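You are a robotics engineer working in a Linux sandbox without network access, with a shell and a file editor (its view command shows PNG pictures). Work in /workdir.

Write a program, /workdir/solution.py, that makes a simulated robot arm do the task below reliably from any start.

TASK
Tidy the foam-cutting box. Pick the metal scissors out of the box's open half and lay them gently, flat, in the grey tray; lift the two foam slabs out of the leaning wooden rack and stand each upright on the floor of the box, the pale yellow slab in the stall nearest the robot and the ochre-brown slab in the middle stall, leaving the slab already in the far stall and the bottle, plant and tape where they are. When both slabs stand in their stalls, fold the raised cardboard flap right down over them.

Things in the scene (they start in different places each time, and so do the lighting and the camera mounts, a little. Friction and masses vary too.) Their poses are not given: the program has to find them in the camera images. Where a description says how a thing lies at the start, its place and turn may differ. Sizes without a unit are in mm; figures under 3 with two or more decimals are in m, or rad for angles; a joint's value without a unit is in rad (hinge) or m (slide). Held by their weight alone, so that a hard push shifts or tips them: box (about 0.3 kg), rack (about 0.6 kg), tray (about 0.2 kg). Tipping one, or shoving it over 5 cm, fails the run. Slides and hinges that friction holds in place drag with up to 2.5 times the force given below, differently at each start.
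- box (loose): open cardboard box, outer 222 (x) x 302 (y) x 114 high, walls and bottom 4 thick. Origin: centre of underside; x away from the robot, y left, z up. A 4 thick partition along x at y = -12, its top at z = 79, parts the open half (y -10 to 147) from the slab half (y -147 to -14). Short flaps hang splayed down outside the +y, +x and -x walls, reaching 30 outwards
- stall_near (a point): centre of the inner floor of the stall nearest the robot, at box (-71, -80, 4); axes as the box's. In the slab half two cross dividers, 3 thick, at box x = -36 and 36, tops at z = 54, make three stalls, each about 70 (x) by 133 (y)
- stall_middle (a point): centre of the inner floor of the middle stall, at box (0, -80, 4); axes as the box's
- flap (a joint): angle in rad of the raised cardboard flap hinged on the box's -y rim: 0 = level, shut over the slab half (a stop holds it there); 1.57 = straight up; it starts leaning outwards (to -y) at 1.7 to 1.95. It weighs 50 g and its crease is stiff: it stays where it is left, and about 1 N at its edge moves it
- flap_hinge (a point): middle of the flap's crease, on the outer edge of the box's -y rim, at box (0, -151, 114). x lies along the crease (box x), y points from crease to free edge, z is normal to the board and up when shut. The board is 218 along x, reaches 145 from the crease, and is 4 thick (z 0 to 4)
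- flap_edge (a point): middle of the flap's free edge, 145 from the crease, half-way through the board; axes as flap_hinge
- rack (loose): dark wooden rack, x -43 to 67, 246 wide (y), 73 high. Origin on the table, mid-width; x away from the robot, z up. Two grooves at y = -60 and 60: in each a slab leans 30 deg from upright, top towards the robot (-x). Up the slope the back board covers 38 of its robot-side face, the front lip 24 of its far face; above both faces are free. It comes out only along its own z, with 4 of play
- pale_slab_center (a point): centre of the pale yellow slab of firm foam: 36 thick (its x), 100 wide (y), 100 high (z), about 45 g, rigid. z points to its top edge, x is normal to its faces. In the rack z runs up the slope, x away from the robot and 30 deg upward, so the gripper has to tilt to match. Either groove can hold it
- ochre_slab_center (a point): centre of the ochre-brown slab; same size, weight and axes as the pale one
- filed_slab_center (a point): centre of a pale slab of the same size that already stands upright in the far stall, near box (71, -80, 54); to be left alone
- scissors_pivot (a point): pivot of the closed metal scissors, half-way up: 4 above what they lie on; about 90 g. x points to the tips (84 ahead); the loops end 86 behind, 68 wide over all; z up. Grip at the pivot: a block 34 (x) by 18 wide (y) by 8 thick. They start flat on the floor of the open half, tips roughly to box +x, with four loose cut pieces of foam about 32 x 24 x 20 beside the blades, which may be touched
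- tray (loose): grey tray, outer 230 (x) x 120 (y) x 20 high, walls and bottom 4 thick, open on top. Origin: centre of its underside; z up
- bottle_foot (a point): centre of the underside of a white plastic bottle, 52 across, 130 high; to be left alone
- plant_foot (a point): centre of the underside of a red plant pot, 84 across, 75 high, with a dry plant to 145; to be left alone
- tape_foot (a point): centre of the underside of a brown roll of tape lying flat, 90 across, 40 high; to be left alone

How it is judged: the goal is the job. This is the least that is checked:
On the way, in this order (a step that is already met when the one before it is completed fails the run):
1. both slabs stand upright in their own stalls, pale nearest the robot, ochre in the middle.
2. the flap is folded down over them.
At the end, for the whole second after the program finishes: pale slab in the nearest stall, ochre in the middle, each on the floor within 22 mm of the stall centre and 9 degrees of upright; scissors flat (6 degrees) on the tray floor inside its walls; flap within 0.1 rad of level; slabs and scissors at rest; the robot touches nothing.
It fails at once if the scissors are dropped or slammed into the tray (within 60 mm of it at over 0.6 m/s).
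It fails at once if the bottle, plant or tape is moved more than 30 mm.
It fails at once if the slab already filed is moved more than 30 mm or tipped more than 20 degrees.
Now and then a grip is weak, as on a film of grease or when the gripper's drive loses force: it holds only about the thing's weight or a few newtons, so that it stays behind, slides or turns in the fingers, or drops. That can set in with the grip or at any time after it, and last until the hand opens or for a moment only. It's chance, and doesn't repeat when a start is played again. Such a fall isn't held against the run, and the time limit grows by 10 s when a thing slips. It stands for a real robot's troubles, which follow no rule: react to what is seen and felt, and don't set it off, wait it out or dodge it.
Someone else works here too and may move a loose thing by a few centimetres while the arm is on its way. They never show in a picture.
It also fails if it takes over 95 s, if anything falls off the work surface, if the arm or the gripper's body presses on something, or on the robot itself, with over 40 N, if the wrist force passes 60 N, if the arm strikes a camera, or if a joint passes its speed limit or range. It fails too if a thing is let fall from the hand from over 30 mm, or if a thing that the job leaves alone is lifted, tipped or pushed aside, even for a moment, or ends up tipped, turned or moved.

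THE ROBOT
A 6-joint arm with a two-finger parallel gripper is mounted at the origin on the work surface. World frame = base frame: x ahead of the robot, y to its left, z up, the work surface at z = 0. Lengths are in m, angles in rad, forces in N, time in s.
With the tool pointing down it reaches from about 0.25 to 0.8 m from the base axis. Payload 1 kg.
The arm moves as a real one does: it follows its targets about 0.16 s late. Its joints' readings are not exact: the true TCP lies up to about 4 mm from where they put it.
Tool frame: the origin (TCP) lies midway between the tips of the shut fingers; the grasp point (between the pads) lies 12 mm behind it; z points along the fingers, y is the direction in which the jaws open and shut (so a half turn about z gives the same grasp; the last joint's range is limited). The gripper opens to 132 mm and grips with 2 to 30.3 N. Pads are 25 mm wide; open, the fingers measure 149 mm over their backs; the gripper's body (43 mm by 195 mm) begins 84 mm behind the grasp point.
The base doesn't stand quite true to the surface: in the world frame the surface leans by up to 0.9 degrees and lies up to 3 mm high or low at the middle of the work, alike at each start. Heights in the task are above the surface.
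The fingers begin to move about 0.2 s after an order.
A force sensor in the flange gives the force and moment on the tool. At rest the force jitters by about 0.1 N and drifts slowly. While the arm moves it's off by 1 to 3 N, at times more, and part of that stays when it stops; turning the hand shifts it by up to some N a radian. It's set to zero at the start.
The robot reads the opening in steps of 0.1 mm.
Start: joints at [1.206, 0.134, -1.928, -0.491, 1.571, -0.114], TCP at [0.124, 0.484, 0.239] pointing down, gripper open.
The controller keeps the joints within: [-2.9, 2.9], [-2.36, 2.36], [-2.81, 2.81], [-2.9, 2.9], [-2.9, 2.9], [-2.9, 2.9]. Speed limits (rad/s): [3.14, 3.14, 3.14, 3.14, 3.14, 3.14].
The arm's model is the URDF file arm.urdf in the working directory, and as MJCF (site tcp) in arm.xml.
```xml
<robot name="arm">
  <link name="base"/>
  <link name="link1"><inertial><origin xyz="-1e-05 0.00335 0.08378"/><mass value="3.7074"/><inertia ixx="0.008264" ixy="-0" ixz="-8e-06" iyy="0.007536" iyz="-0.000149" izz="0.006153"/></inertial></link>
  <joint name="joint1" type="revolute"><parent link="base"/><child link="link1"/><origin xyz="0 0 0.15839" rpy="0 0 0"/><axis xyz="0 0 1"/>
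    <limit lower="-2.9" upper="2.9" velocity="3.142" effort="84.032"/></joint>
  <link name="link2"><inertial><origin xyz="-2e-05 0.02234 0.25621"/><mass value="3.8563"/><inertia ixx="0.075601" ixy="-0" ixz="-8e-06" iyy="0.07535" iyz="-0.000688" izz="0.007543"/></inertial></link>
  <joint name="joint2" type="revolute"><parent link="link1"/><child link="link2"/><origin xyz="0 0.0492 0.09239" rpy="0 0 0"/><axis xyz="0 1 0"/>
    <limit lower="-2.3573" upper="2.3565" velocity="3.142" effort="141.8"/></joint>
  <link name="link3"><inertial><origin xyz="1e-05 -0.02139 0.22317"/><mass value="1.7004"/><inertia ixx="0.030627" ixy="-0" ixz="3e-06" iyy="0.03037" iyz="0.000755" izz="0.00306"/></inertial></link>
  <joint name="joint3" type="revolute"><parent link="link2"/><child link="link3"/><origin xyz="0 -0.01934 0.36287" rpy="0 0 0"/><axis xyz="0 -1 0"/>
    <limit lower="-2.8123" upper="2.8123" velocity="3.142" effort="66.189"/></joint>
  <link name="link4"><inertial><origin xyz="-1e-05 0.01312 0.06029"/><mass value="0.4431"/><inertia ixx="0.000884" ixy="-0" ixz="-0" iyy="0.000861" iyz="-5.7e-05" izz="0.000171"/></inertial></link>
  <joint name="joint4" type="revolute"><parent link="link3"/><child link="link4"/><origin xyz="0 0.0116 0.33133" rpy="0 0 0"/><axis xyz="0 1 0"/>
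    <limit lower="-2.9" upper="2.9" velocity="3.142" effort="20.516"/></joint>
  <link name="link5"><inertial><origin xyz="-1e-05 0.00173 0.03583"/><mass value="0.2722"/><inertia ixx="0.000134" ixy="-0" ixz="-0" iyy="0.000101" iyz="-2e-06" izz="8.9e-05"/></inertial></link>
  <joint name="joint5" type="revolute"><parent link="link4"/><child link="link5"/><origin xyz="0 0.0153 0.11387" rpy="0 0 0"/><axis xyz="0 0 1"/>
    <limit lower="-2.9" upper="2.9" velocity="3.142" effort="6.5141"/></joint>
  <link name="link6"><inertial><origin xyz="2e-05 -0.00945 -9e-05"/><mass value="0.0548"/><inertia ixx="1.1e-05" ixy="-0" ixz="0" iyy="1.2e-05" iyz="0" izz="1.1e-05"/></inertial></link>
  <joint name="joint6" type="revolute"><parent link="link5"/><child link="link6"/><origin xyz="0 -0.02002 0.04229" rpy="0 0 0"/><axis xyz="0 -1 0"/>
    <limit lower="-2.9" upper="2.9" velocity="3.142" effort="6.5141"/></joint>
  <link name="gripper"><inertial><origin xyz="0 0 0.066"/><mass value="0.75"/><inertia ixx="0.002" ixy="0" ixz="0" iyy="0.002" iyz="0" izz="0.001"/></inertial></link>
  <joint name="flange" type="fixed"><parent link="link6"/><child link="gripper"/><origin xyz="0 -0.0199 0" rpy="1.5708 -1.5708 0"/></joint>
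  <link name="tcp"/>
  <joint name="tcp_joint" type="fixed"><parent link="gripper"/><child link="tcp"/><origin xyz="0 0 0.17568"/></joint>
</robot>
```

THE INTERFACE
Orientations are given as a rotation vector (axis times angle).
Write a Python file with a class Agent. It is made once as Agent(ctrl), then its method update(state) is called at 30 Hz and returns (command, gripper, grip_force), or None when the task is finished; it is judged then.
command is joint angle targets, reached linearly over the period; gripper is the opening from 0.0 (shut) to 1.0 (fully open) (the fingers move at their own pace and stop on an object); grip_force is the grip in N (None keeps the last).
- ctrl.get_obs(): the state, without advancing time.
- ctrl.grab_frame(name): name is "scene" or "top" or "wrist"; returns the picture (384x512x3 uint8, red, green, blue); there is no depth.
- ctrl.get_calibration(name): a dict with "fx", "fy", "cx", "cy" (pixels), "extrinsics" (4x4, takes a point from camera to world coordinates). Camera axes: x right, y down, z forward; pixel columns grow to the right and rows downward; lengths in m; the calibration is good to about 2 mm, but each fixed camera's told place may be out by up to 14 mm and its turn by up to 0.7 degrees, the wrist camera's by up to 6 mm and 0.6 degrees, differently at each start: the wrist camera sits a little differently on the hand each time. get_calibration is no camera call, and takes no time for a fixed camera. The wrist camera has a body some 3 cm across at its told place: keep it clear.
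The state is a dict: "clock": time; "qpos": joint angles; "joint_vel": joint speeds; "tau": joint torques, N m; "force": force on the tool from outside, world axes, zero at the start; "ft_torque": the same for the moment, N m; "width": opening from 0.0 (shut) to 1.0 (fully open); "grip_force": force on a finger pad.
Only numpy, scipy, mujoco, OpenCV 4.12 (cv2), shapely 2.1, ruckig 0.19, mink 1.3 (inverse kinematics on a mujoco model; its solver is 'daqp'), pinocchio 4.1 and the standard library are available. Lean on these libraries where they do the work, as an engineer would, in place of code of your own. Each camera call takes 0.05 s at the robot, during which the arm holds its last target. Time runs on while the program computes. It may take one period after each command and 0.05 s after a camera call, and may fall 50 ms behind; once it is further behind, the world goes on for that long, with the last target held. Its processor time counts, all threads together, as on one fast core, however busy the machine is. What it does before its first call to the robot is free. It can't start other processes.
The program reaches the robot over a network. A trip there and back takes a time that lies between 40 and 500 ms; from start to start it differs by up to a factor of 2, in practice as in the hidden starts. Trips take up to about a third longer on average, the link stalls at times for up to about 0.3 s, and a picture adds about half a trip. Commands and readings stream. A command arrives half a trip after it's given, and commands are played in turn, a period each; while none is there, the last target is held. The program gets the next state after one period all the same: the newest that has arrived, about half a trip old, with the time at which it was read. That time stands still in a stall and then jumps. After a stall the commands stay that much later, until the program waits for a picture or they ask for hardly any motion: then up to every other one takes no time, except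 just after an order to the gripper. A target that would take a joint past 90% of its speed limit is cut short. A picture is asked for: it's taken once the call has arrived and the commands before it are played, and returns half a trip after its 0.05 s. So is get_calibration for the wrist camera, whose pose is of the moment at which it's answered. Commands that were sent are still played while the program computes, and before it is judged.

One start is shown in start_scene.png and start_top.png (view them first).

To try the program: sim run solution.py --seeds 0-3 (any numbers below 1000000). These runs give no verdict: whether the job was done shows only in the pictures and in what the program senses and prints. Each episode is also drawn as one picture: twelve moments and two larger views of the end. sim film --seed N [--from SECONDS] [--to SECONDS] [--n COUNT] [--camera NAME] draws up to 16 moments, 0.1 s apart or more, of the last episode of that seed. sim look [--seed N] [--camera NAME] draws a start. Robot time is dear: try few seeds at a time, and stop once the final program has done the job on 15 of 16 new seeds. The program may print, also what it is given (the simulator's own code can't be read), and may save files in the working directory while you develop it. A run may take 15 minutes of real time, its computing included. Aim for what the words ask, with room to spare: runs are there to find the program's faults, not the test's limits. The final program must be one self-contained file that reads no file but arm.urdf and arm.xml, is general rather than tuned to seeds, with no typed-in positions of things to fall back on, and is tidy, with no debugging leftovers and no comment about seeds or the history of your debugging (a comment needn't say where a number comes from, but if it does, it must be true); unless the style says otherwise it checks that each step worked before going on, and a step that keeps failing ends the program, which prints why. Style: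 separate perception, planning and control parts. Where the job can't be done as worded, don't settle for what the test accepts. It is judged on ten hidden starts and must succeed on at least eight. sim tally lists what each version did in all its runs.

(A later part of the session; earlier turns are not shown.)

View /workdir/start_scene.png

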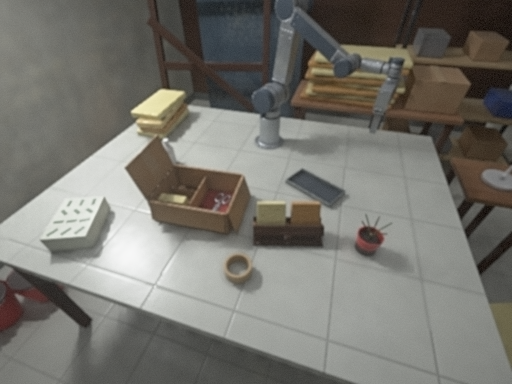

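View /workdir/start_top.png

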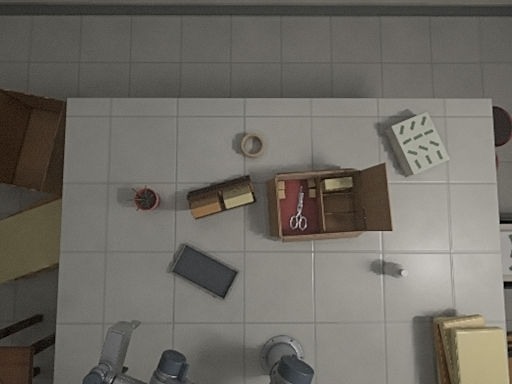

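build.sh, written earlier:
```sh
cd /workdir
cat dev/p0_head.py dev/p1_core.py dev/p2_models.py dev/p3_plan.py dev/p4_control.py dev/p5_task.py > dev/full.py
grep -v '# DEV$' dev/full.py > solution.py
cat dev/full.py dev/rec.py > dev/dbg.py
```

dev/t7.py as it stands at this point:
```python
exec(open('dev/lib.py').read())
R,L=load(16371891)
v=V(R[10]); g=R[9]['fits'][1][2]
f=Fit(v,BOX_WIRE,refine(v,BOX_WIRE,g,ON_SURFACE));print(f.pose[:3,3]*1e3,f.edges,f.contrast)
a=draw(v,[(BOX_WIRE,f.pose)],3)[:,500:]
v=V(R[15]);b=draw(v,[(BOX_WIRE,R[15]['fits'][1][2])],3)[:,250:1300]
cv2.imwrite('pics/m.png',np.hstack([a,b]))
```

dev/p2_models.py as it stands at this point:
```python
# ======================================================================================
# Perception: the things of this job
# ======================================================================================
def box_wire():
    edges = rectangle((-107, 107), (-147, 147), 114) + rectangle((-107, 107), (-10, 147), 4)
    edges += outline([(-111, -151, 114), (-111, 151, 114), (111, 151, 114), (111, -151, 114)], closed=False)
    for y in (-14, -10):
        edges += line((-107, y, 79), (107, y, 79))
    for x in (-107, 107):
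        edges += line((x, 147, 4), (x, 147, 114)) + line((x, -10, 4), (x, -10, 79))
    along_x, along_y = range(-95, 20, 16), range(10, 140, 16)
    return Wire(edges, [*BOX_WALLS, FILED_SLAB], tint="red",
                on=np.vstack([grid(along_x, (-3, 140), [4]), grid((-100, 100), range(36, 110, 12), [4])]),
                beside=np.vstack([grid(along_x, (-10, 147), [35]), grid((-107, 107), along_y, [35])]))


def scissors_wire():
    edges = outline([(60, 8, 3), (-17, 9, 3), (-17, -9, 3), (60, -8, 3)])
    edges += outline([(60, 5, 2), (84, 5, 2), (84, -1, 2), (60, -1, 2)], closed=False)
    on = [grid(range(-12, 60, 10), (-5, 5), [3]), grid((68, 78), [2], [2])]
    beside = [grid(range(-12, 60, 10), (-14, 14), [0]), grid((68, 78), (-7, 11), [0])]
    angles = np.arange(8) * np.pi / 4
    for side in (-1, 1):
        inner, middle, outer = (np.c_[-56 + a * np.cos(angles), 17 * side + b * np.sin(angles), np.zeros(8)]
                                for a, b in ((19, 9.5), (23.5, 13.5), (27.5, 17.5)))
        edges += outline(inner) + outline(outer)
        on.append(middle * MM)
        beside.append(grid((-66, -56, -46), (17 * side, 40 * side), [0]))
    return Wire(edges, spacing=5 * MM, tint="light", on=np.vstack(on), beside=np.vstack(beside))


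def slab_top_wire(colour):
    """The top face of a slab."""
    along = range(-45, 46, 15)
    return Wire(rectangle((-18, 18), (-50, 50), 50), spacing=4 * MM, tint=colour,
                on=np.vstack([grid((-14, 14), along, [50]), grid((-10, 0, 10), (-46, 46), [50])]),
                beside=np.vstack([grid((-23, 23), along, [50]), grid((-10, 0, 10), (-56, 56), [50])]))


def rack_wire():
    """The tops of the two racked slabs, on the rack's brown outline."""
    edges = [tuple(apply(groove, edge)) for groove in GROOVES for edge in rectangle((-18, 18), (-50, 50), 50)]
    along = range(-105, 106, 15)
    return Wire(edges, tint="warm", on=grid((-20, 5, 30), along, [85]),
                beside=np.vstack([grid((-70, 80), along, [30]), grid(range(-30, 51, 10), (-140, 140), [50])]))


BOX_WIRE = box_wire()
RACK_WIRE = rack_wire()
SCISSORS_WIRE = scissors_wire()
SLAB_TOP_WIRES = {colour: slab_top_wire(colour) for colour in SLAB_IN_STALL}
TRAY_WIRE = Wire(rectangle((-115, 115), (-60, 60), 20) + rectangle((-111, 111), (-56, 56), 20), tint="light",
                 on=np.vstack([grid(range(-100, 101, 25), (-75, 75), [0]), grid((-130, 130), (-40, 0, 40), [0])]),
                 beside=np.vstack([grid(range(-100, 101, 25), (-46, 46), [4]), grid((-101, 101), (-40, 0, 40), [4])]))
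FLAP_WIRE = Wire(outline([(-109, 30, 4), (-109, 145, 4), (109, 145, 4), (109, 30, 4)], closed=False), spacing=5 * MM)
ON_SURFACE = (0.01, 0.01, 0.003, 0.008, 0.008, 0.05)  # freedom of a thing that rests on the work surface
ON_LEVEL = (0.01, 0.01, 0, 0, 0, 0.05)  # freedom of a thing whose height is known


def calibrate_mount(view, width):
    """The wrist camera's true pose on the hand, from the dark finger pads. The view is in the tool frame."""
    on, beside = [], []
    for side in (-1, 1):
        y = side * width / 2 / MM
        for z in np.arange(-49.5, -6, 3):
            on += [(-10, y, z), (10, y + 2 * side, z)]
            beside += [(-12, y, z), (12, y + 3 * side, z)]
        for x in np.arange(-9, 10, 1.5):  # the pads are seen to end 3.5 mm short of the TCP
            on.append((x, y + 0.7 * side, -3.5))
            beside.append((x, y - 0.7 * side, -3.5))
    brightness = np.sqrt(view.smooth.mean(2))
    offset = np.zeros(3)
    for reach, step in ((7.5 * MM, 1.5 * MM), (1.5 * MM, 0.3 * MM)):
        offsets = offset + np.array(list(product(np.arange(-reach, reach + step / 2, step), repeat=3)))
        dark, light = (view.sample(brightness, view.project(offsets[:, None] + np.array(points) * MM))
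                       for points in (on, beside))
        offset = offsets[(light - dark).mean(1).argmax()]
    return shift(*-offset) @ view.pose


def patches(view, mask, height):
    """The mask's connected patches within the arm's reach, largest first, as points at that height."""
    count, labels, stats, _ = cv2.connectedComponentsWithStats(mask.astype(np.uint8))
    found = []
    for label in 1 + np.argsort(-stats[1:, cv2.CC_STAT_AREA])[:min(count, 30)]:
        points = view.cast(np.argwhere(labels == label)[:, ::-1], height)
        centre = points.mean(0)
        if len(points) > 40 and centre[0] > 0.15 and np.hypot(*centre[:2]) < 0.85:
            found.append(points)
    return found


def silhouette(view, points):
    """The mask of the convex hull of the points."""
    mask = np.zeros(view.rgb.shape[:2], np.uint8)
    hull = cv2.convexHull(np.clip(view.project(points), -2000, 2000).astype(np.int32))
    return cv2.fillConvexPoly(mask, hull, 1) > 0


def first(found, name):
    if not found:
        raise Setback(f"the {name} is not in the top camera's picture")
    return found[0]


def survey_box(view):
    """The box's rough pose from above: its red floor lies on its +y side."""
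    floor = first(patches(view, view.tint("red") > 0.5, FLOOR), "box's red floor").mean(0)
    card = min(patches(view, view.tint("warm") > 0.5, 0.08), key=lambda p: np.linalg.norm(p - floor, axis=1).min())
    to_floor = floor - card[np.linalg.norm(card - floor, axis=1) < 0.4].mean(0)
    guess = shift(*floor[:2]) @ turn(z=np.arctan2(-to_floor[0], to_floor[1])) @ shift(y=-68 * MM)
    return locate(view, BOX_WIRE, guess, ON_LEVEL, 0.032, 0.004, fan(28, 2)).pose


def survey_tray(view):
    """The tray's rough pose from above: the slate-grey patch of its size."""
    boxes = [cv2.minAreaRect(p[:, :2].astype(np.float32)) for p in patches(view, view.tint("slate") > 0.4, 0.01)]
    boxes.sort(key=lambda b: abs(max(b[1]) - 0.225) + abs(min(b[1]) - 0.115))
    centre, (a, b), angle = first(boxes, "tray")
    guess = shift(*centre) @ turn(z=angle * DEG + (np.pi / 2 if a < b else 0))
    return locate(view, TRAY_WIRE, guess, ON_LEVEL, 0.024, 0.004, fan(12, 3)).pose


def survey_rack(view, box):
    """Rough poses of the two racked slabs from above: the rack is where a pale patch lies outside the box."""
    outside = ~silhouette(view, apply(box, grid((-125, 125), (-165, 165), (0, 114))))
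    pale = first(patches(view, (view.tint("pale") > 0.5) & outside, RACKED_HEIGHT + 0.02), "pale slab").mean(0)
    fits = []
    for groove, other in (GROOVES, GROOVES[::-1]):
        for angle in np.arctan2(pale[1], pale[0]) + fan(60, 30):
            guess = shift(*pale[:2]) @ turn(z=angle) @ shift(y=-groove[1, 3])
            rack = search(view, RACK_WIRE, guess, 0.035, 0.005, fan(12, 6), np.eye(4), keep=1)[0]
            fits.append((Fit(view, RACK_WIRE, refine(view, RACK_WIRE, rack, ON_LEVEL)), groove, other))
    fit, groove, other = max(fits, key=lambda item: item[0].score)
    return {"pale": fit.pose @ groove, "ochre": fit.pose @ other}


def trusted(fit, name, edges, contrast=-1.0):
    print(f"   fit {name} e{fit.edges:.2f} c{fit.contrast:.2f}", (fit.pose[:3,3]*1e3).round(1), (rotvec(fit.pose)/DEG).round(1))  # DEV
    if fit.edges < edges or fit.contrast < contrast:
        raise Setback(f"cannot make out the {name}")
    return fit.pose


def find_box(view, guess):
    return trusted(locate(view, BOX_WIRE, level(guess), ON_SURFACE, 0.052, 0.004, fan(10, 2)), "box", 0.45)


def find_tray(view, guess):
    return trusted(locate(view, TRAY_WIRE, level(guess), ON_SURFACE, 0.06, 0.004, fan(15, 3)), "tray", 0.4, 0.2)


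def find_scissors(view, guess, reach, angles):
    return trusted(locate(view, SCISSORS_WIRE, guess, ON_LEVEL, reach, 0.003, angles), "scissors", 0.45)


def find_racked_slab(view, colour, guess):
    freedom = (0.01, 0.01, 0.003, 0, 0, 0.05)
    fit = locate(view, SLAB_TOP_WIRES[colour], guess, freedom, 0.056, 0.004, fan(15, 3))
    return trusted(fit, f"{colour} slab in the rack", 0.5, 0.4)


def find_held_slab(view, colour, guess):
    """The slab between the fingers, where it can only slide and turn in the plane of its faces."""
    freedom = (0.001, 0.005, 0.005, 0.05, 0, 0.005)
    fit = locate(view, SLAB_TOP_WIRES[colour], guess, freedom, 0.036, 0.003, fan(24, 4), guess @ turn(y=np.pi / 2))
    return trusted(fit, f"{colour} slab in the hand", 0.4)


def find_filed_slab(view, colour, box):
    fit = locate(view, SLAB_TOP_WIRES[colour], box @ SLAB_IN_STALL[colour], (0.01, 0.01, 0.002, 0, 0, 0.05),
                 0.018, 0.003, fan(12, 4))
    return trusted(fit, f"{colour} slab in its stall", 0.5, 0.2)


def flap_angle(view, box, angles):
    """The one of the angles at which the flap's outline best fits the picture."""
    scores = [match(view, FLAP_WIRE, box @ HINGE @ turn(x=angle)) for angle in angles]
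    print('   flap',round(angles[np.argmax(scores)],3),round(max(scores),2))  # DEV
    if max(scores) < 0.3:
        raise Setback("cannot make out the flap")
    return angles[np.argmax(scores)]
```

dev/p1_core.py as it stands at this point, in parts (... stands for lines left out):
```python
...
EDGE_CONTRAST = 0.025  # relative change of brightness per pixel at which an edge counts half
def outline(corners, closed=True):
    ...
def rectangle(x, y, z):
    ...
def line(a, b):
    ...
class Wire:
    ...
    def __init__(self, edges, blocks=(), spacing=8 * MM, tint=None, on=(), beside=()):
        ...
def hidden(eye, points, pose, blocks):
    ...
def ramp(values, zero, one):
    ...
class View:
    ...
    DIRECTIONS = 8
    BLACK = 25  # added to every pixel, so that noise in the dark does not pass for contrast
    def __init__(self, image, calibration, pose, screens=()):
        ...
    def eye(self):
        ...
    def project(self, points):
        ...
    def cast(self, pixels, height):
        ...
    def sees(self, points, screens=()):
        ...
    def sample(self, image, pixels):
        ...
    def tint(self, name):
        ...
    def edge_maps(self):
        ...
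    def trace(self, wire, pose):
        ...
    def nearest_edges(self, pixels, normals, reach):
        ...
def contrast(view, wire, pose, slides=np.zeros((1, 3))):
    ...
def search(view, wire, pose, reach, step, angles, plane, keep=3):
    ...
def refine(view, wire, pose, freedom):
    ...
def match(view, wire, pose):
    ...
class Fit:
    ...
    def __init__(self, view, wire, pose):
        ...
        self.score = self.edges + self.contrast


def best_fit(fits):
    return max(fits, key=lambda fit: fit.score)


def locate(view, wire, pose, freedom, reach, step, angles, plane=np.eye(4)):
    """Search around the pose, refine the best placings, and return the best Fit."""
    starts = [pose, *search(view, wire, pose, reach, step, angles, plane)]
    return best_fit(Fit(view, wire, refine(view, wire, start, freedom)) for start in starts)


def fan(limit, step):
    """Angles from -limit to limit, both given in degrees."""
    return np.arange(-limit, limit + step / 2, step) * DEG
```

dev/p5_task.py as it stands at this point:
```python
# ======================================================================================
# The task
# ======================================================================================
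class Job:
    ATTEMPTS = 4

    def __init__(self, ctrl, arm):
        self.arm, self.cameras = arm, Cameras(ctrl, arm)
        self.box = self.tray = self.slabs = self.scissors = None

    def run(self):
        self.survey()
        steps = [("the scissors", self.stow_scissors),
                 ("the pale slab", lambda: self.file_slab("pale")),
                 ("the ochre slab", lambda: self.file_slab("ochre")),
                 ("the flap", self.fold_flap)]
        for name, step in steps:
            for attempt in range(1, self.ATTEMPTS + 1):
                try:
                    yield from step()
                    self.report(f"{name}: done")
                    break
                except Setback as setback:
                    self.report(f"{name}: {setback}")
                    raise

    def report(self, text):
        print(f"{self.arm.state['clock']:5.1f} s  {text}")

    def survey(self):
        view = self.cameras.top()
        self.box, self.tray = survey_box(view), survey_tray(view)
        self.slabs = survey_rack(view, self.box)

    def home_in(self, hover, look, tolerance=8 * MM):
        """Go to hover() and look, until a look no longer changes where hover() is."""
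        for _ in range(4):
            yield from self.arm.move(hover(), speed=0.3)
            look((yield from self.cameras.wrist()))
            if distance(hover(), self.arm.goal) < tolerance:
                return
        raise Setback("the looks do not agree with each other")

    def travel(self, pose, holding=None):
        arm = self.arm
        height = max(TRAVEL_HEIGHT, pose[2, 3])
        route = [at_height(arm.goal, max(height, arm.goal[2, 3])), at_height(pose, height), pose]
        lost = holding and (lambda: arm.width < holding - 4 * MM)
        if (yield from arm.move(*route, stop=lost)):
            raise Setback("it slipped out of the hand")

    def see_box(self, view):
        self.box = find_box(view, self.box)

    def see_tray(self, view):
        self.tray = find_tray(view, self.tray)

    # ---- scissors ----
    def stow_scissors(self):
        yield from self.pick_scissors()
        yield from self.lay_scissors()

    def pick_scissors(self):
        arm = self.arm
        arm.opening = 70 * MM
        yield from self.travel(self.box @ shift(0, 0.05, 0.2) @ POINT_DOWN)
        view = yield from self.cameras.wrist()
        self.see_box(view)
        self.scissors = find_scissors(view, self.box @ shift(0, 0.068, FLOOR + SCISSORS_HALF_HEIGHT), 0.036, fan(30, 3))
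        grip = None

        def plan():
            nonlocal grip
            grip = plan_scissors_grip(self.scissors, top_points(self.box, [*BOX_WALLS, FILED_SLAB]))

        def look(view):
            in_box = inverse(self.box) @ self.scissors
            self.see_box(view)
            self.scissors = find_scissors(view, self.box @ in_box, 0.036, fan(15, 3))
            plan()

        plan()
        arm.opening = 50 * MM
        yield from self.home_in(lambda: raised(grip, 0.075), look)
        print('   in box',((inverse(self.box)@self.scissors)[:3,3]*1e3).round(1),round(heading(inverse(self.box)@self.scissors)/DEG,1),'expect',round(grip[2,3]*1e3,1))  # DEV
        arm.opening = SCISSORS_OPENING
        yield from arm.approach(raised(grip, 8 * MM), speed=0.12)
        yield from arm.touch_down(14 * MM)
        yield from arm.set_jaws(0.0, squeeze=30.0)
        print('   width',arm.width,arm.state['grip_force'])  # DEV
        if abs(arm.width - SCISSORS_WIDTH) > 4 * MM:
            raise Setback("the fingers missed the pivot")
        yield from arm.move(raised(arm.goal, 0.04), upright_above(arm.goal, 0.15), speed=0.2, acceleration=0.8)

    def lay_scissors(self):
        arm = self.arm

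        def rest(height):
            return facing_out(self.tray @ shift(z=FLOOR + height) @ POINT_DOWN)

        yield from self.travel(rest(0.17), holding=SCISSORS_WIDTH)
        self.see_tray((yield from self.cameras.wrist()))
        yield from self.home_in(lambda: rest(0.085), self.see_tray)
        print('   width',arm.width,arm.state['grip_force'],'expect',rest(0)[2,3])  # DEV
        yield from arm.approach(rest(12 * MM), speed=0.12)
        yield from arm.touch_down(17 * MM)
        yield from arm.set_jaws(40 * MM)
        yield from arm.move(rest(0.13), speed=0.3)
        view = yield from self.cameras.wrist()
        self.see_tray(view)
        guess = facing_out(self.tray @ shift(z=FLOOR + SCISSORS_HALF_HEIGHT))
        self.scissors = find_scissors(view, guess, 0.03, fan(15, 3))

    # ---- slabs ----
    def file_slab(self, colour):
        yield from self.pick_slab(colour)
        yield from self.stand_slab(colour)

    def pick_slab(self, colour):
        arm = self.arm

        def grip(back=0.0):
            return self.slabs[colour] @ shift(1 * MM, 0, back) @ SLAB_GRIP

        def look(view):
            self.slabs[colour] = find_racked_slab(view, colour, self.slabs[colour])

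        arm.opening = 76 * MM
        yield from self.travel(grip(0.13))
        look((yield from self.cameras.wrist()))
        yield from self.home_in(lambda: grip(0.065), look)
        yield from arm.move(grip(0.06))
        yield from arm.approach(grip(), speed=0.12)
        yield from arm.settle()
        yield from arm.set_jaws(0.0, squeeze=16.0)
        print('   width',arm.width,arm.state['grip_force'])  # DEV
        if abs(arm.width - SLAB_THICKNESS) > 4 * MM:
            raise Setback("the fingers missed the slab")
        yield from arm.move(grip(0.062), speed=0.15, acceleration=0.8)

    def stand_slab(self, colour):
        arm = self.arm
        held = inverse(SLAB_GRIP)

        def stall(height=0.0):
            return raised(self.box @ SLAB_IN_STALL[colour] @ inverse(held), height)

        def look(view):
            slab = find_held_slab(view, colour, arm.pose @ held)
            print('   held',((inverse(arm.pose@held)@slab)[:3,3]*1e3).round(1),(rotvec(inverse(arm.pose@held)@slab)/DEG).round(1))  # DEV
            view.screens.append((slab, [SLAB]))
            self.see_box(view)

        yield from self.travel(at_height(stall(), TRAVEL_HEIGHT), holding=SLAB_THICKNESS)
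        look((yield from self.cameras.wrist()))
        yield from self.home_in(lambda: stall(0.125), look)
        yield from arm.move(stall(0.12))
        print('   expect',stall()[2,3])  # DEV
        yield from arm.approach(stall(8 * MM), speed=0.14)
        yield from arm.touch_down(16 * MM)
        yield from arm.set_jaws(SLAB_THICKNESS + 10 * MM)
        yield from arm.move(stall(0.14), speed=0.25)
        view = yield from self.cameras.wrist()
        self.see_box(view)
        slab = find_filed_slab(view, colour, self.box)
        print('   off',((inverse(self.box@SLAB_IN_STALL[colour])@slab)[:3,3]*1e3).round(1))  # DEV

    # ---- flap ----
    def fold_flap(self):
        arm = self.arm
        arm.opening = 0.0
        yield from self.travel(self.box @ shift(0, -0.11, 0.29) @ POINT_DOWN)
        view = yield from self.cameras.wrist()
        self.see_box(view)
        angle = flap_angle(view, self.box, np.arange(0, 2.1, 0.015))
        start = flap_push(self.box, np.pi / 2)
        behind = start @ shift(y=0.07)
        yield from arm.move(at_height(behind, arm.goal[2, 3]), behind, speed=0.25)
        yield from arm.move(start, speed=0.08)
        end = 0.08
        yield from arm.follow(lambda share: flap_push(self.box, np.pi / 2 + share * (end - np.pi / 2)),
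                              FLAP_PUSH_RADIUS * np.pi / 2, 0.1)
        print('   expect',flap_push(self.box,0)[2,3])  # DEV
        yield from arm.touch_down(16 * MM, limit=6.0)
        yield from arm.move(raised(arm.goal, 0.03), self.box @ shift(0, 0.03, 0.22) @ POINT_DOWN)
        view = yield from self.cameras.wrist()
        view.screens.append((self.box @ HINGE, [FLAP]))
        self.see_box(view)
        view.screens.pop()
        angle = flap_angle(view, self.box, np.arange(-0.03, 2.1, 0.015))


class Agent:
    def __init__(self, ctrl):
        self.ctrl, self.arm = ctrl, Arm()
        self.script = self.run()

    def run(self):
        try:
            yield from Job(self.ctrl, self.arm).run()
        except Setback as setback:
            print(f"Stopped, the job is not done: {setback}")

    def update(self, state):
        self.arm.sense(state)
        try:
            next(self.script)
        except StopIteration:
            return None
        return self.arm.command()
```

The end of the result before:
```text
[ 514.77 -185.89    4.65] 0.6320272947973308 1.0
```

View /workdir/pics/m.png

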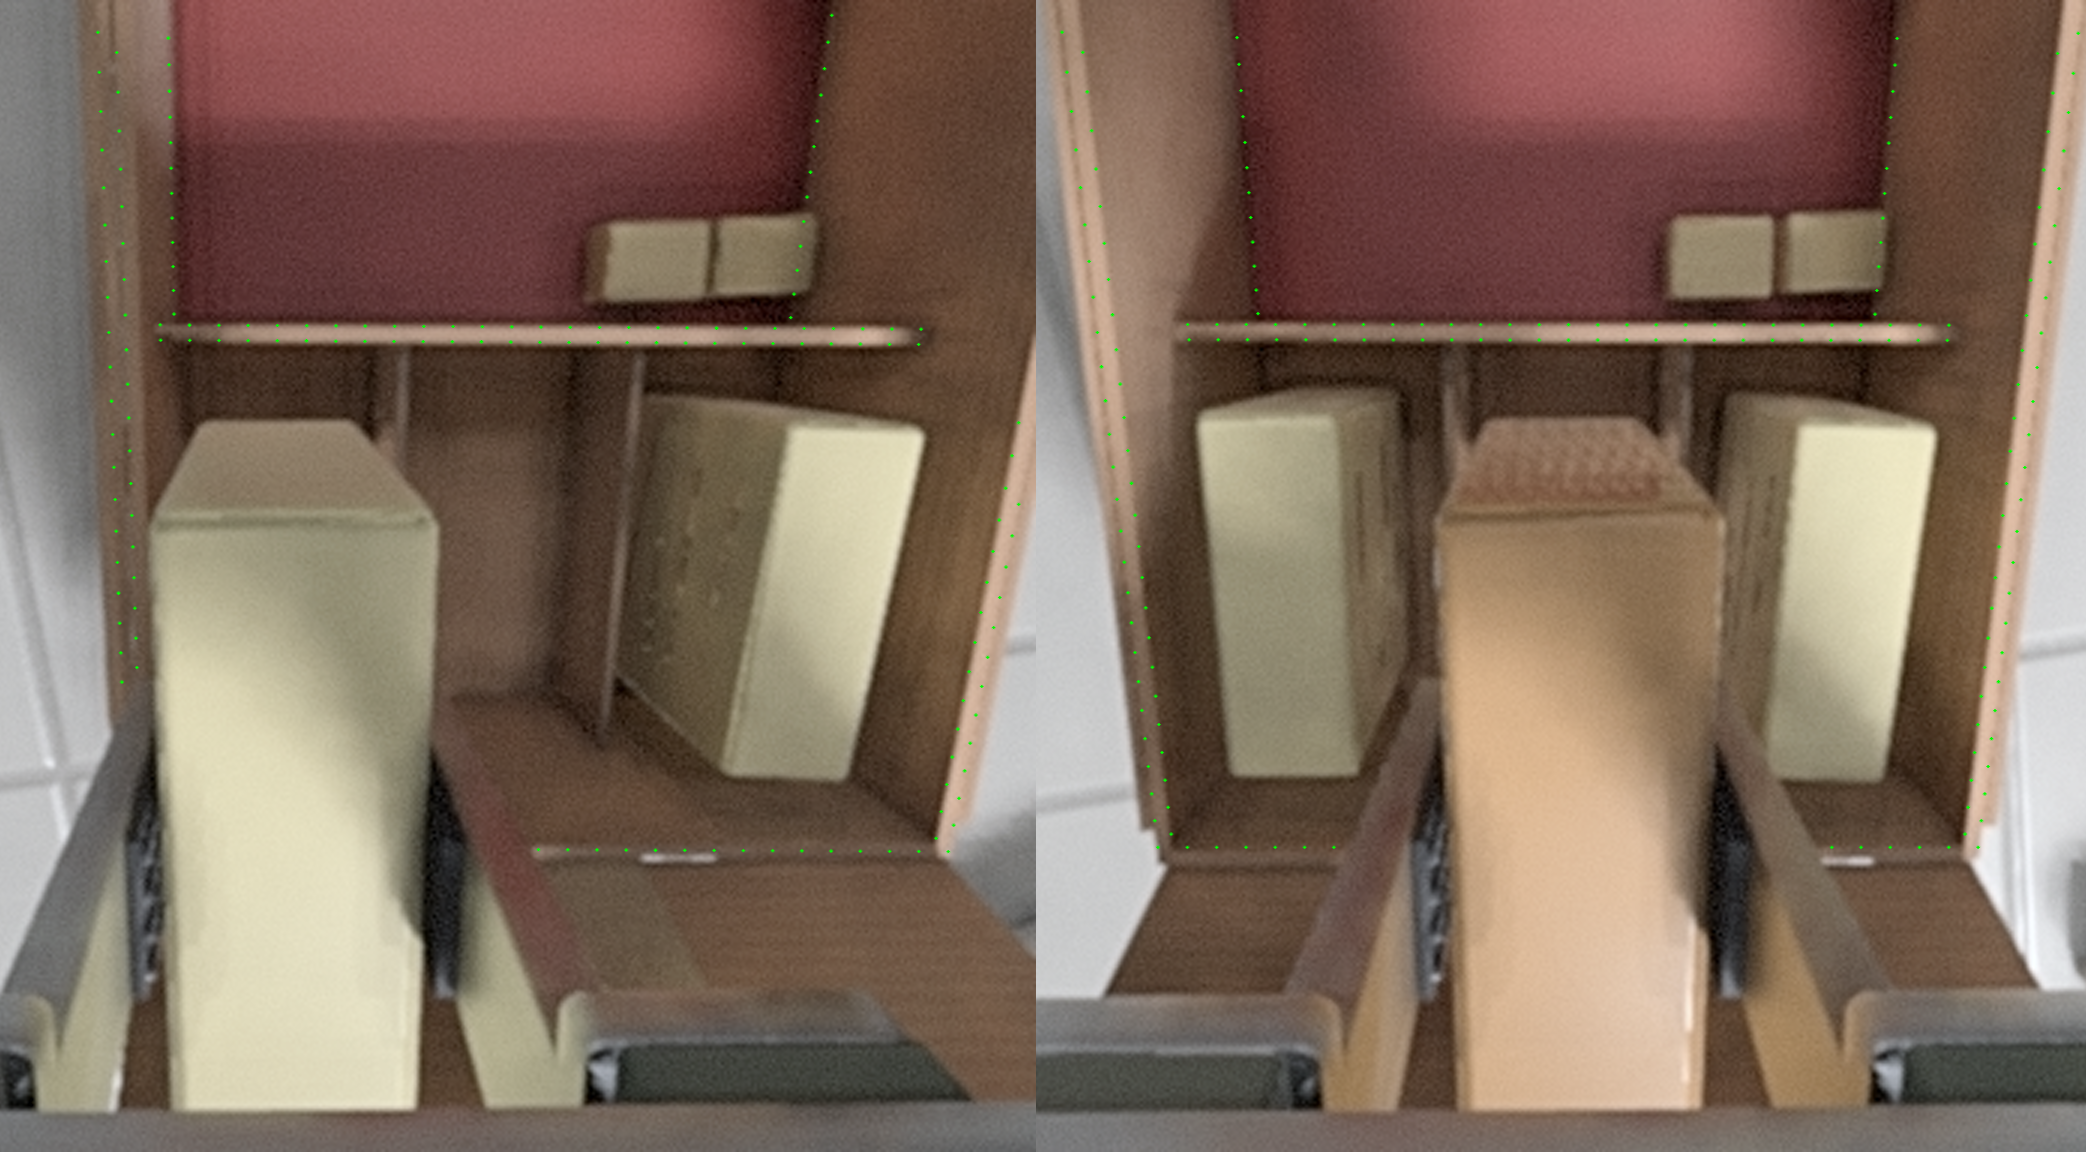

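```bash
cd /workdir; cat > dev/t8.py <<'E'
exec(open('dev/lib.py').read())
A=np.arange(111,121,.5); S=[];SY=[]
for id in(16371891,16371584):
    R,L=load(id)
    for i in(2,9,11,14,15,16,17):
        v=V(R[i]); p=R[i]['fits'][1 if i in(9,14,15) else 0][2]
        S.append([match(v,Wire(line((a,-140,113),(a,140,113))+line((-a,-140,113),(-a,140,113))),p) for a in A])
        if i in(2,17):SY.append([match(v,Wire(line((-100,a+40,113),(100,a+40,113))),p) for a in A])
print(A);print(np.mean(S,0));print(np.mean(SY,0))
E
python dev/t8.py
```

```text
[111.  111.5 112.  112.5 113.  113.5 114.  114.5 115.  115.5 116.  116.5 117.  117.5 118.  118.5 119.  119.5 120.  120.5]
[0.52 0.54 0.45 0.33 0.25 0.29 0.41 0.56 0.64 0.59 0.45 0.31 0.22 0.17 0.15 0.13 0.12 0.11 0.11 0.1 ]
[0.46 0.41 0.43 0.43 0.36 0.29 0.27 0.44 0.65 0.75 0.7  0.56 0.4  0.29 0.2  0.13 0.09 0.09 0.08 0.1 ]
```

```bash
cd /workdir; python - <<'E'
s=open('/workdir/dev/p2_models.py').read()
a=s.index('    for y in (-14, -10):');b=s.index('def scissors_wire')
s=s[:a]+'''    edges += outline([(-115.2, -145, 113), (-115.2, 155.3, 113), (115.2, 155.3, 113), (115.2, -145, 113)],
                     closed=False)  # the shoulders of the hanging flaps
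    for y in (-14, -10):
        edges += line((-107, y, 79), (107, y, 79))
    for x in (-37.5, -34.5, 34.5, 37.5):
        edges += line((x, -147, 54), (x, -14, 54))
    for x in (-107, 107):
        edges += line((x, 147, 4), (x, 147, 114)) + line((x, -10, 4), (x, -10, 79))
    along_x, along_y = range(-95, 20, 16), range(36, 110, 12)
    return Wire(edges, [*BOX_WALLS, FILED_SLAB], tint="red",
                on=np.vstack([grid(along_x, (-6, 143), [4]), grid((-104, -99, 99, 104), along_y, [4])]),
                beside=np.vstack([grid(along_x, (-10, 147), [25]), grid((-107, 107), along_y, (18, 40))]))


'''+s[b:]
s=s.replace('''SLAB_TOP_WIRES = {''','''SLAB_WIRE = Wire(rectangle((-18, 18), (-50, 50), 50) + rectangle((-18, 18), (-50, 50), -50)
                 + [(corner, corner * (1, 1, -1)) for corner in grid((-18, 18), (-50, 50), [50])], [SLAB], 5 * MM)
SLAB_TOP_WIRES = {''')
s=s.replace('''    fit = locate(view, SLAB_TOP_WIRES[colour], guess, freedom, 0.036, 0.003, fan(24, 4), guess @ turn(y=np.pi / 2))
''','''    fit = locate(view, SLAB_WIRE, guess, freedom, 0.036, 0.003, fan(24, 4), guess @ turn(y=np.pi / 2))
''')
open('/workdir/dev/p2_models.py','w').write(s)
E
bash dev/build.sh; cat > dev/t8.py <<'E'
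exec(open('dev/lib.py').read())
for id in(16371891,16371584):
    R,L=load(id)
    for i in(2,3,9,10,11,14,15,16,17):
        v=V(R[i]); g=R[i]['fits'][1 if i in(9,10,14,15) else 0][1]
        print(i,end='');find_box(v,shift(.02,-.015)@g)
        if i in (9,10,14,15):
            v.screens=v.screens[:1];g=R[i]['fits'][0][1]; s=find_held_slab(v,'x',g); print('      ',(inverse(g)@s)[:3,3]*1e3,rotvec(inverse(g)@s)/DEG)
E
python dev/t8.py
```

```text
2   fit box e0.60 c1.00 [ 514.6 -184.5    2.2] [ 0.2  0.3 -7.7]
3   fit box e0.49 c0.99 [ 513.7 -186.4    1.8] [ 0.1 -0.1 -6.8]
9   fit box e0.69 c0.98 [ 515.2 -185.8    4.1] [-0.1 -0.2 -7.8]
   fit x slab in the hand e0.67 c0.00 [ 432.1 -269.3  221.9] [-11.9   1.2  -7.6]
       [  0.46 -14.53   4.79] [-12.04  -0.    -0.03]
10   fit box e0.63 c1.00 [ 514.7 -185.8    4.8] [-0.1 -0.1 -8. ]
   fit x slab in the hand e0.69 c0.00 [ 434.6 -256.3  181.5] [ 0.7 -0.2 -7.8]
       [ 0.8  -0.52 -2.36] [ 0.81 -0.   -0.01]
11   fit box e0.68 c0.92 [ 510.8 -185.6    2.6] [ 0.1  0.4 -8.9]
14   fit box e0.52 c1.00 [ 511.9 -183.8    2.8] [ 0.  -0.  -7.7]
   fit x slab in the hand e0.72 c0.00 [ 496.2 -254.8  215.5] [-10.9   0.8  -9.3]
       [ 0.02  9.17 -1.58] [-11.16  -0.    -0.02]
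15   fit box e0.76 c1.00 [ 510.9 -185.5    2.5] [-0.2  0.3 -9.1]
   fit x slab in the hand e0.62 c0.00 [ 499.  -258.6  170. ] [-16.2   1.5  -9. ]
       [ -0.53   6.44 -12.03] [-16.11   0.     0.02]
16   fit box e0.75 c0.97 [ 511.2 -185.6    2.9] [-0.1  0.3 -9.1]
17   fit box e0.62 c0.99 [ 511.4 -182.9    3.7] [ 0.3  0.1 -9.3]
2   fit box e0.73 c1.00 [ 553.8 -215.8    1.8] [-0.1  0.5  7.2]
3   fit box e0.67 c0.98 [ 554.2 -215.9    2.2] [-0.   0.4  7.3]
9   fit box e0.60 c0.99 [ 554.3 -214.9    4.5] [ 0.  -0.1  7.5]
   fit x slab in the hand e0.69 c0.00 [ 495.  -304.   215.8] [-1.   0.4  7.3]
       [ 0.56 -0.55 -1.28] [-0.84  0.   -0.01]
10   fit box e0.67 c0.93 [ 555.4 -214.7    2. ] [-0.1  0.1  7.3]
   fit x slab in the hand e0.64 c0.00 [ 492.6 -294.9  180.2] [-12.2  -1.    7.4]
       [-0.49  8.96 -3.21] [-12.1    0.     0.02]
11   fit box e0.67 c0.94 [ 554.8 -214.9    2.5] [0.1 0.4 6.9]
14   fit box e0.73 c0.98 [ 554.7 -214.9    1.9] [-0.1  0.3  6.9]
   fit x slab in the hand e0.67 c0.00 [ 563.  -285.9  213.1] [-12.3  -0.4   7. ]
       [-0.35  8.48 -4.2 ] [-12.37   0.     0.03]
15   fit box e0.75 c0.99 [ 554.4 -214.8    2. ] [-0.2  0.3  6.9]
   fit x slab in the hand e0.66 c0.00 [ 564.8 -294.4  180.5] [0.4 0.3 6.9]
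       [ 0.48  0.5  -0.93] [ 0.56 -0.    0.01]
16   fit box e0.71 c1.00 [ 554.7 -214.5    2.5] [-0.   0.4  6.8]
17   fit box e0.69 c0.97 [ 553.5 -213.7    1.9] [-0.1  0.4  6.8]
```

```bash
cd /workdir; python - <<'E'
s=open('/workdir/dev/p1_core.py').read()
a=s.index('def locate(');b=s.index('def fan')
s=s[:a]+'''def locate(view, wire, pose, freedom, reach, step, angles, plane=np.eye(4)):
    """Search around the pose, coarsely and then finely, refine the best placings, and return the best Fit."""
    def refined(starts):
        return [Fit(view, wire, refine(view, wire, start, freedom)) for start in starts]

    coarse = best_fit(refined([pose, *search(view, wire, pose, reach, step, angles, plane)]))
    fine = search(view, wire, coarse.pose, 1.5 * step, step / 2.5, fan(2.4, 0.6), plane)
    return best_fit([coarse, *refined(fine)])


'''+s[b:]
open('/workdir/dev/p1_core.py','w').write(s)
s=open('/workdir/dev/p2_models.py').read()
a=s.index('def find_held_slab');b=s.index('def find_filed')
s=s[:a]+'''def find_held_slab(view, gripped):
    """The slab between the fingers. It stays as it was gripped unless a slide or turn fits clearly better."""
    freedom = (0.001, 0.002, 0.003, 0.02, 0, 0.005)
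    starts = [gripped @ shift(z=-slide) for slide in np.arange(0, 40 * MM, 4 * MM)]
    for angle in (-30, -20, -10, 10, 20, 30):
        starts += search(view, SLAB_WIRE, gripped @ shift(z=-12 * MM), 0.021, 0.003, [angle * DEG],
                         gripped @ turn(y=np.pi / 2), keep=1)
    fits = [Fit(view, SLAB_WIRE, refine(view, SLAB_WIRE, start, freedom)) for start in starts]
    for fit in fits:
        change = inverse(gripped) @ fit.pose
        fit.score -= 2 * abs(change[2, 3]) + 5 * abs(change[1, 3]) + min(0.15, abs(rotvec(change)[0]))
    print('   heldscores',[round(float(f.score),2) for f in fits])  # DEV
    return trusted(best_fit(fits), "slab in the hand", 0.35)


'''+s[b:]
open('/workdir/dev/p2_models.py','w').write(s)
E
sed -i "s/find_held_slab(view, colour, arm.pose @ held)/find_held_slab(view, arm.pose @ held)/" dev/p5_task.py; sed -i "s/find_held_slab(v,'x',g)/find_held_slab(v,g)/" dev/t8.py
bash dev/build.sh; time python dev/t8.py
```

```text
2   fit box e0.60 c1.00 [ 514.5 -184.5    2.2] [ 0.2  0.4 -7.7]
3   fit box e0.72 c0.97 [ 514.4 -185.5    2.8] [ 0.2  0.4 -7.6]
9   fit box e0.69 c0.98 [ 515.2 -185.8    4.1] [-0.1 -0.2 -7.8]
   heldscores [0.58, 0.68, 0.65, 0.59, 0.56, 0.46, 0.5, 0.5, 0.47, 0.4, 0.36, 0.32, 0.31, 0.31, 0.27, 0.26]
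   fit slab in the hand e0.71 c0.00 [ 434.2 -255.5  214.4] [ 0.9  0.4 -7.6]
       [ 0.83 -0.57 -2.64] [ 0.81  0.   -0.01]
10   fit box e0.64 c1.00 [ 514.8 -185.9    4.7] [-0.2 -0.2 -8. ]
   heldscores [0.66, 0.66, 0.65, 0.56, 0.55, 0.44, 0.48, 0.47, 0.45, 0.38, 0.38, 0.36, 0.32, 0.32, 0.26, 0.24]
   fit slab in the hand e0.69 c0.00 [ 434.6 -256.4  181. ] [ 0.7 -0.2 -7.8]
       [ 0.81 -0.61 -2.84] [ 0.76  0.   -0.02]
11   fit box e0.64 c1.00 [ 508.6 -185.6    5.6] [-0.1  0.2 -9.1]
14   fit box e0.75 c1.00 [ 510.9 -185.7    2.4] [-0.1  0.2 -9.1]
   heldscores [0.55, 0.59, 0.58, 0.56, 0.46, 0.48, 0.44, 0.44, 0.43, 0.38, 0.24, 0.29, 0.51, 0.3, 0.34, 0.3]
   fit slab in the hand e0.62 c0.00 [ 494.7 -264.4  210.5] [ 1.1 -0.2 -9.3]
       [ 0.12 -0.63 -6.58] [ 0.87 -0.    0.01]
15   fit box e0.78 c1.00 [ 510.6 -185.6    2.4] [-0.2  0.6 -9.1]
   heldscores [0.56, 0.61, 0.61, 0.55, 0.55, 0.43, 0.49, 0.48, 0.45, 0.38, 0.38, 0.37, 0.34, 0.31, 0.32, 0.26]
   fit slab in the hand e0.65 c0.00 [ 498.5 -265.8  174.1] [ 0.6  0.1 -9.1]
       [ 0.07 -0.69 -7.9 ] [0.77 0.   0.05]
16   fit box e0.76 c0.97 [ 510.9 -185.5    2.9] [-0.   0.5 -9.1]
17   fit box e0.62 c0.99 [ 511.4 -182.9    3.7] [ 0.3  0.1 -9.3]
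2   fit box e0.73 c1.00 [ 553.6 -215.7    1.7] [-0.1  0.7  7.2]
3   fit box e0.68 c0.98 [ 554.2 -216.     2.3] [-0.1  0.5  7.3]
9   fit box e0.60 c0.99 [ 554.3 -214.9    4.5] [ 0.  -0.1  7.5]
   heldscores [0.67, 0.67, 0.68, 0.64, 0.5, 0.44, 0.39, 0.3, 0.27, 0.27, 0.35, 0.41, 0.43, 0.35, 0.22, 0.33]
   fit slab in the hand e0.71 c0.00 [ 494.  -305.3  209. ] [-0.7  0.4  7.4]
       [-0.59 -1.67 -8.02] [-0.52  0.    0.05]
10   fit box e0.67 c0.93 [ 555.4 -214.7    2. ] [-0.1  0.1  7.3]
   heldscores [0.71, 0.69, 0.66, 0.66, 0.46, 0.42, 0.31, 0.26, 0.28, 0.25, 0.45, 0.4, 0.36, 0.33, 0.28, 0.3]
   fit slab in the hand e0.72 c0.00 [ 494.9 -304.2  182.1] [-0.8 -0.2  7.4]
       [ 0.58 -0.53 -1.31] [-0.72  0.    0.  ]
11   fit box e0.67 c0.95 [ 554.6 -214.9    2.7] [0.1 0.6 6.9]
14   fit box e0.74 c0.98 [ 554.5 -215.     1.9] [-0.2  0.5  6.9]
   heldscores [0.65, 0.63, 0.72, 0.54, 0.57, 0.53, 0.53, 0.44, 0.36, 0.33, 0.5, 0.4, 0.43, 0.41, 0.25, 0.33]
   fit slab in the hand e0.74 c0.00 [ 563.7 -294.8  210. ] [0.7 0.4 7. ]
       [-0.7  -0.42 -7.27] [0.59 0.   0.04]
15   fit box e0.76 c0.99 [ 554.3 -214.8    1.9] [-0.3  0.4  6.9]
   heldscores [0.65, 0.73, 0.75, 0.52, 0.56, 0.54, 0.54, 0.44, 0.32, 0.34, 0.41, 0.43, 0.37, 0.35, 0.3, 0.39]
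   fit slab in the hand e0.77 c0.00 [ 563.8 -295.5  174.4] [0.4 0.3 6.9]
       [-0.66 -0.46 -7.11] [ 0.57 -0.    0.02]
16   fit box e0.72 c1.00 [ 554.6 -214.5    2.6] [-0.   0.6  6.8]
17   fit box e0.69 c0.97 [ 553.5 -213.7    1.9] [-0.1  0.4  6.8]

real	0m5.960s
user	0m6.050s
sys	0m0.201s
```

```bash
cd /workdir; sim run dev/dbg.py --seeds 2-9 > data/log1.txt; grep -v -E "^ +(fit|heldscores|lean|expect)" data/log1.txt | cut -c1-260
```

```text
seed 2: ran (63.55 s, 4.12 s of it while the program computed)
  peaks (forces smoothed over 0.04 s; joint_speed as a share of its limit): {'wrist_N': 17.22, 'joint_speed': 0.55}; upsets: ['tray was moved 19 mm at 12.8 s']
  printed:
    id 16647722
       in box [-4.3 75.   8. ] -5.3 expect 9.9
       touch 8.4 5.5 8.2 27.9
       width 0.017562610015174507 29.886890308989678
       width 0.017562610015174507 29.525893622048898 expect 0.0055799965064622335
       touch 11.6 7.6 5.2 17.6
     19.4 s  the scissors: done
       width 0.03602257966616085 15.954212844371796
       held [ 0.6 -2.8 -3.7] [ 0.1 -0.  -0.1]
       held [-0.3 -1.7 -8.5] [ 0.1 -0.  -0. ]
       touch 66.4 62.9 8.7 36.0
       off [ 4.3 -1.  -1. ]
     35.5 s  the pale slab: done
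       width 0.03602257966616085 15.96232920885086
       held [ 0.5 -0.4 -1.2] [ 0.3 -0.  -0. ]
       held [ 0.5 -1.2 -0.9] [-0.9  0.  -0. ]
       touch 64.4 61.2 5.6 36.0
       off [2.6 1.6 0.9]
     51.3 s  the ochre slab: done
       flap 0.765 0.46
       touch 119.5 115.5 8.7 0.5
       flap -0.015 0.64
     62.0 s  the flap: done
seed 3: ran (60.36 s, 3.94 s of it while the program computed)
  peaks (forces smoothed over 0.04 s; joint_speed as a share of its limit): {'wrist_N': 16.12, 'joint_speed': 0.57}; upsets: ['tray was moved 25 mm at 1.7 s']
  printed:
    id 16647723
       in box [ 5.1 64.2  8. ] 9.3 expect 9.7
       touch 7.9 4.9 10.1 27.9
       width 0.017562610015174507 29.888264647313463
       width 0.017562610015174507 29.6209101481179 expect 0.004940856977128408
       touch 10.8 9.0 4.4 17.6
     17.8 s  the scissors: done
       width 0.03602257966616085 15.95432996749878
       held [ 0.1 -1.8  2.3] [-0.3 -0.  -0. ]
       held [ 0.1 -2.   2. ] [-0.2 -0.  -0. ]
       touch 64.7 61.3 9.1 36.2
       off [ 2.2 -1.  -0.2]
     33.2 s  the pale slab: done
       width 0.03602257966616085 15.955389440059662
       held [ 0.8 -1.3 -2.3] [ 0. -0. -0.]
       held [ 0.8 -1.3 -2.1] [ 0.1 -0.  -0. ]
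       touch 64.3 61.5 5.3 36.0
       off [1.2 0.7 1.4]
     48.4 s  the ochre slab: done
       flap 1.89 0.58
       touch 119.2 115.3 9.2 0.5
       flap -0.015 0.62
     58.8 s  the flap: done
seed 4: ran (11.66 s, 1.5 s of it while the program computed)
  peaks (forces smoothed over 0.04 s; joint_speed as a share of its limit): {'wrist_N': 19.74, 'joint_speed': 0.4}
  printed:
    id 16647722
       in box [ 4.  70.9  8. ] -0.8 expect 10.8
       touch 9.1 6.8 11.7 27.9
       width 0.018459969650986344 5.393351967504714
     10.3 s  the scissors: it slipped out of the hand
    Stopped, the job is not done: it slipped out of the hand
seed 5: ran (62.63 s, 4.08 s of it while the program computed)
  peaks (forces smoothed over 0.04 s; joint_speed as a share of its limit): {'wrist_N': 20.73, 'joint_speed': 0.55}
  printed:
    id 16647737
       in box [-10.2  74.8   8. ] 3.7 expect 9.7
       touch 8.5 4.9 9.7 27.9
       width 0.017562610015174507 30.488687179875882
       width 0.017562610015174507 29.599107266542433 expect 0.005578759092692146
       touch 12.2 10.0 4.5 17.6
     18.4 s  the scissors: done
       width 0.03602257966616085 15.946008861064911
       held [-0.1 -1.7 -7.8] [-0.6 -0.   0. ]
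       held [ 0.7 -1.7 -1.9] [ 0.1 -0.  -0. ]
       touch 65.1 61.8 9.1 36.0
       off [ 1.8 -5.2  0.3]
     34.4 s  the pale slab: done
       width 0.03602257966616085 15.938099026679993
       held [ 0.5 -1.5 -4.4] [-0.2 -0.  -0. ]
       held [ 0.4 -1.5 -3.9] [-0.3 -0.  -0. ]
       touch 66.1 63.0 7.2 36.0
       off [1.8 5.2 1. ]
     50.4 s  the ochre slab: done
       flap 1.77 0.64
       touch 119.4 115.1 9.5 0.5
       flap -0.015 0.61
     61.1 s  the flap: done
seed 6: ran (12.06 s, 1.45 s of it while the program computed)
  peaks (forces smoothed over 0.04 s; joint_speed as a share of its limit): {'wrist_N': 17.0, 'joint_speed': 0.37}
  printed:
    id 16673999
       in box [-11.2  62.8   7.9] 5.7 expect 10.6
       touch 8.6 5.8 10.3 27.9
       width 0.017562610015174507 30.803719274294963
     10.5 s  the scissors: it slipped out of the hand
    Stopped, the job is not done: it slipped out of the hand
seed 7: ran (63.2 s, 4.0 s of it while the program computed)
  peaks (forces smoothed over 0.04 s; joint_speed as a share of its limit): {'wrist_N': 22.57, 'joint_speed': 0.71}
  printed:
    id 16698207
       in box [-9.3 70.6  7.9] -12.7 expect 9.2
       touch 8.1 4.8 10.8 27.9
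       width 0.017690804248861915 29.936798179223842
       width 0.017690804248861915 29.4836502445105 expect 0.005172975019321541
       touch 11.0 9.2 6.2 17.7
     19.1 s  the scissors: done
       width 0.03602257966616085 15.934370674949605
       held [ 0.3  0.6 -0.2] [0.8 0.  0. ]
       held [ 0.2  0.7 -0.5] [0.7 0.  0. ]
       touch 61.9 58.3 13.1 36.2
       off [ 1.2  1.  -0.3]
     35.1 s  the pale slab: done
       width 0.036150773899848256 15.904298862442374
       held [ 0.4 -0.9 -3.4] [ 0.1  0.  -0. ]
       held [ 0.4 -0.9 -3.1] [0.1 0.  0. ]
       touch 64.9 61.5 9.1 36.2
       off [ 1.7 -0.1  1.4]
     51.0 s  the ochre slab: done
       flap 0.78 0.42
       touch 119.4 115.7 9.1 0.5
       flap -0.015 0.68
     61.7 s  the flap: done
seed 8: ran (64.63 s, 3.81 s of it while the program computed)
  peaks (forces smoothed over 0.04 s; joint_speed as a share of its limit): {'wrist_N': 23.36, 'joint_speed': 0.61}; upsets: ['tray was moved 16 mm at 12.4 s']
  printed:
    id 16725571
       in box [-12.3  66.7   7.9] -12.8 expect 10.2
       touch 8.5 5.8 11.9 27.9
       width 0.017690804248861915 31.079596311185185
       width 0.017690804248861915 29.41573510353919 expect 0.005977077857764032
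       touch 11.3 9.2 5.9 17.7
     18.8 s  the scissors: done
       width 0.03602257966616085 15.95507025718689
       held [ 0.7 -2.3 -1.1] [ 0.1 -0.  -0. ]
       held [ 0.6 -2.3 -3.5] [ 0. -0. -0.]
       touch 65.5 62.1 13.5 36.2
       off [ 2.2 -0.5  0.4]
     35.3 s  the pale slab: done
       width 0.03602257966616085 15.954589247703552
       held [ 0.8 -0.5  1.5] [-0.2 -0.  -0. ]
       held [ 0.8 -0.4  1.3] [-0.2 -0.  -0.1]
       touch 60.4 57.5 5.9 36.0
       off [2.6 1.6 0.2]
     52.0 s  the ochre slab: done
       flap 1.725 0.61
       touch 119.6 114.7 10.3 0.5
       flap -0.015 0.71
     63.1 s  the flap: done
seed 9: ran (63.76 s, 3.77 s of it while the program computed)
  peaks (forces smoothed over 0.04 s; joint_speed as a share of its limit): {'wrist_N': 18.22, 'joint_speed': 0.55}; upsets: ['tray was moved 22 mm at 12.2 s']
  printed:
    id 16728247
       in box [ 0. 76.  8.] 9.0 expect 10.5
       touch 8.4 5.7 9.7 27.9
       width 0.017562610015174507 30.964336420693144
       width 0.017562610015174507 29.49169339524815 expect 0.006255005209466624
       touch 11.6 9.1 4.6 17.6
     18.6 s  the scissors: done
       width 0.03602257966616085 15.949980318546295
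       held [ 0.5 -2.2 -3.9] [ 0.6 -0.  -0. ]
       held [ 0.5 -2.3 -3.2] [ 0.4 -0.  -0. ]
       touch 64.7 61.4 8.1 36.0
       off [ 1.8 -0.6 -0.7]
     34.7 s  the pale slab: done
       width 0.03602257966616085 15.947113037109375
       held [-0.  -0.4 -4.3] [ 0.4 -0.  -0. ]
       held [-0.1 -0.5 -3.8] [0.3 0.  0. ]
       touch 61.2 57.8 7.7 36.0
       off [ 2.1  0.9 -0.3]
     50.9 s  the ochre slab: done
       flap 1.845 0.48
       flap -0.03 0.59
     62.3 s  the flap: done
seed 2 drawn, picture: /workdir/pics/film_17_2.png
seed 3 drawn, picture: /workdir/pics/film_17_3.png
seed 4 drawn, picture: /workdir/pics/film_17_4.png
seed 5 drawn, picture: /workdir/pics/film_17_5.png
seed 6 drawn, picture: /workdir/pics/film_17_6.png
seed 7 drawn, picture: /workdir/pics/film_17_7.png
seed 8 drawn, picture: /workdir/pics/film_17_8.png
seed 9 drawn, picture: /workdir/pics/film_17_9.png
8 run
```

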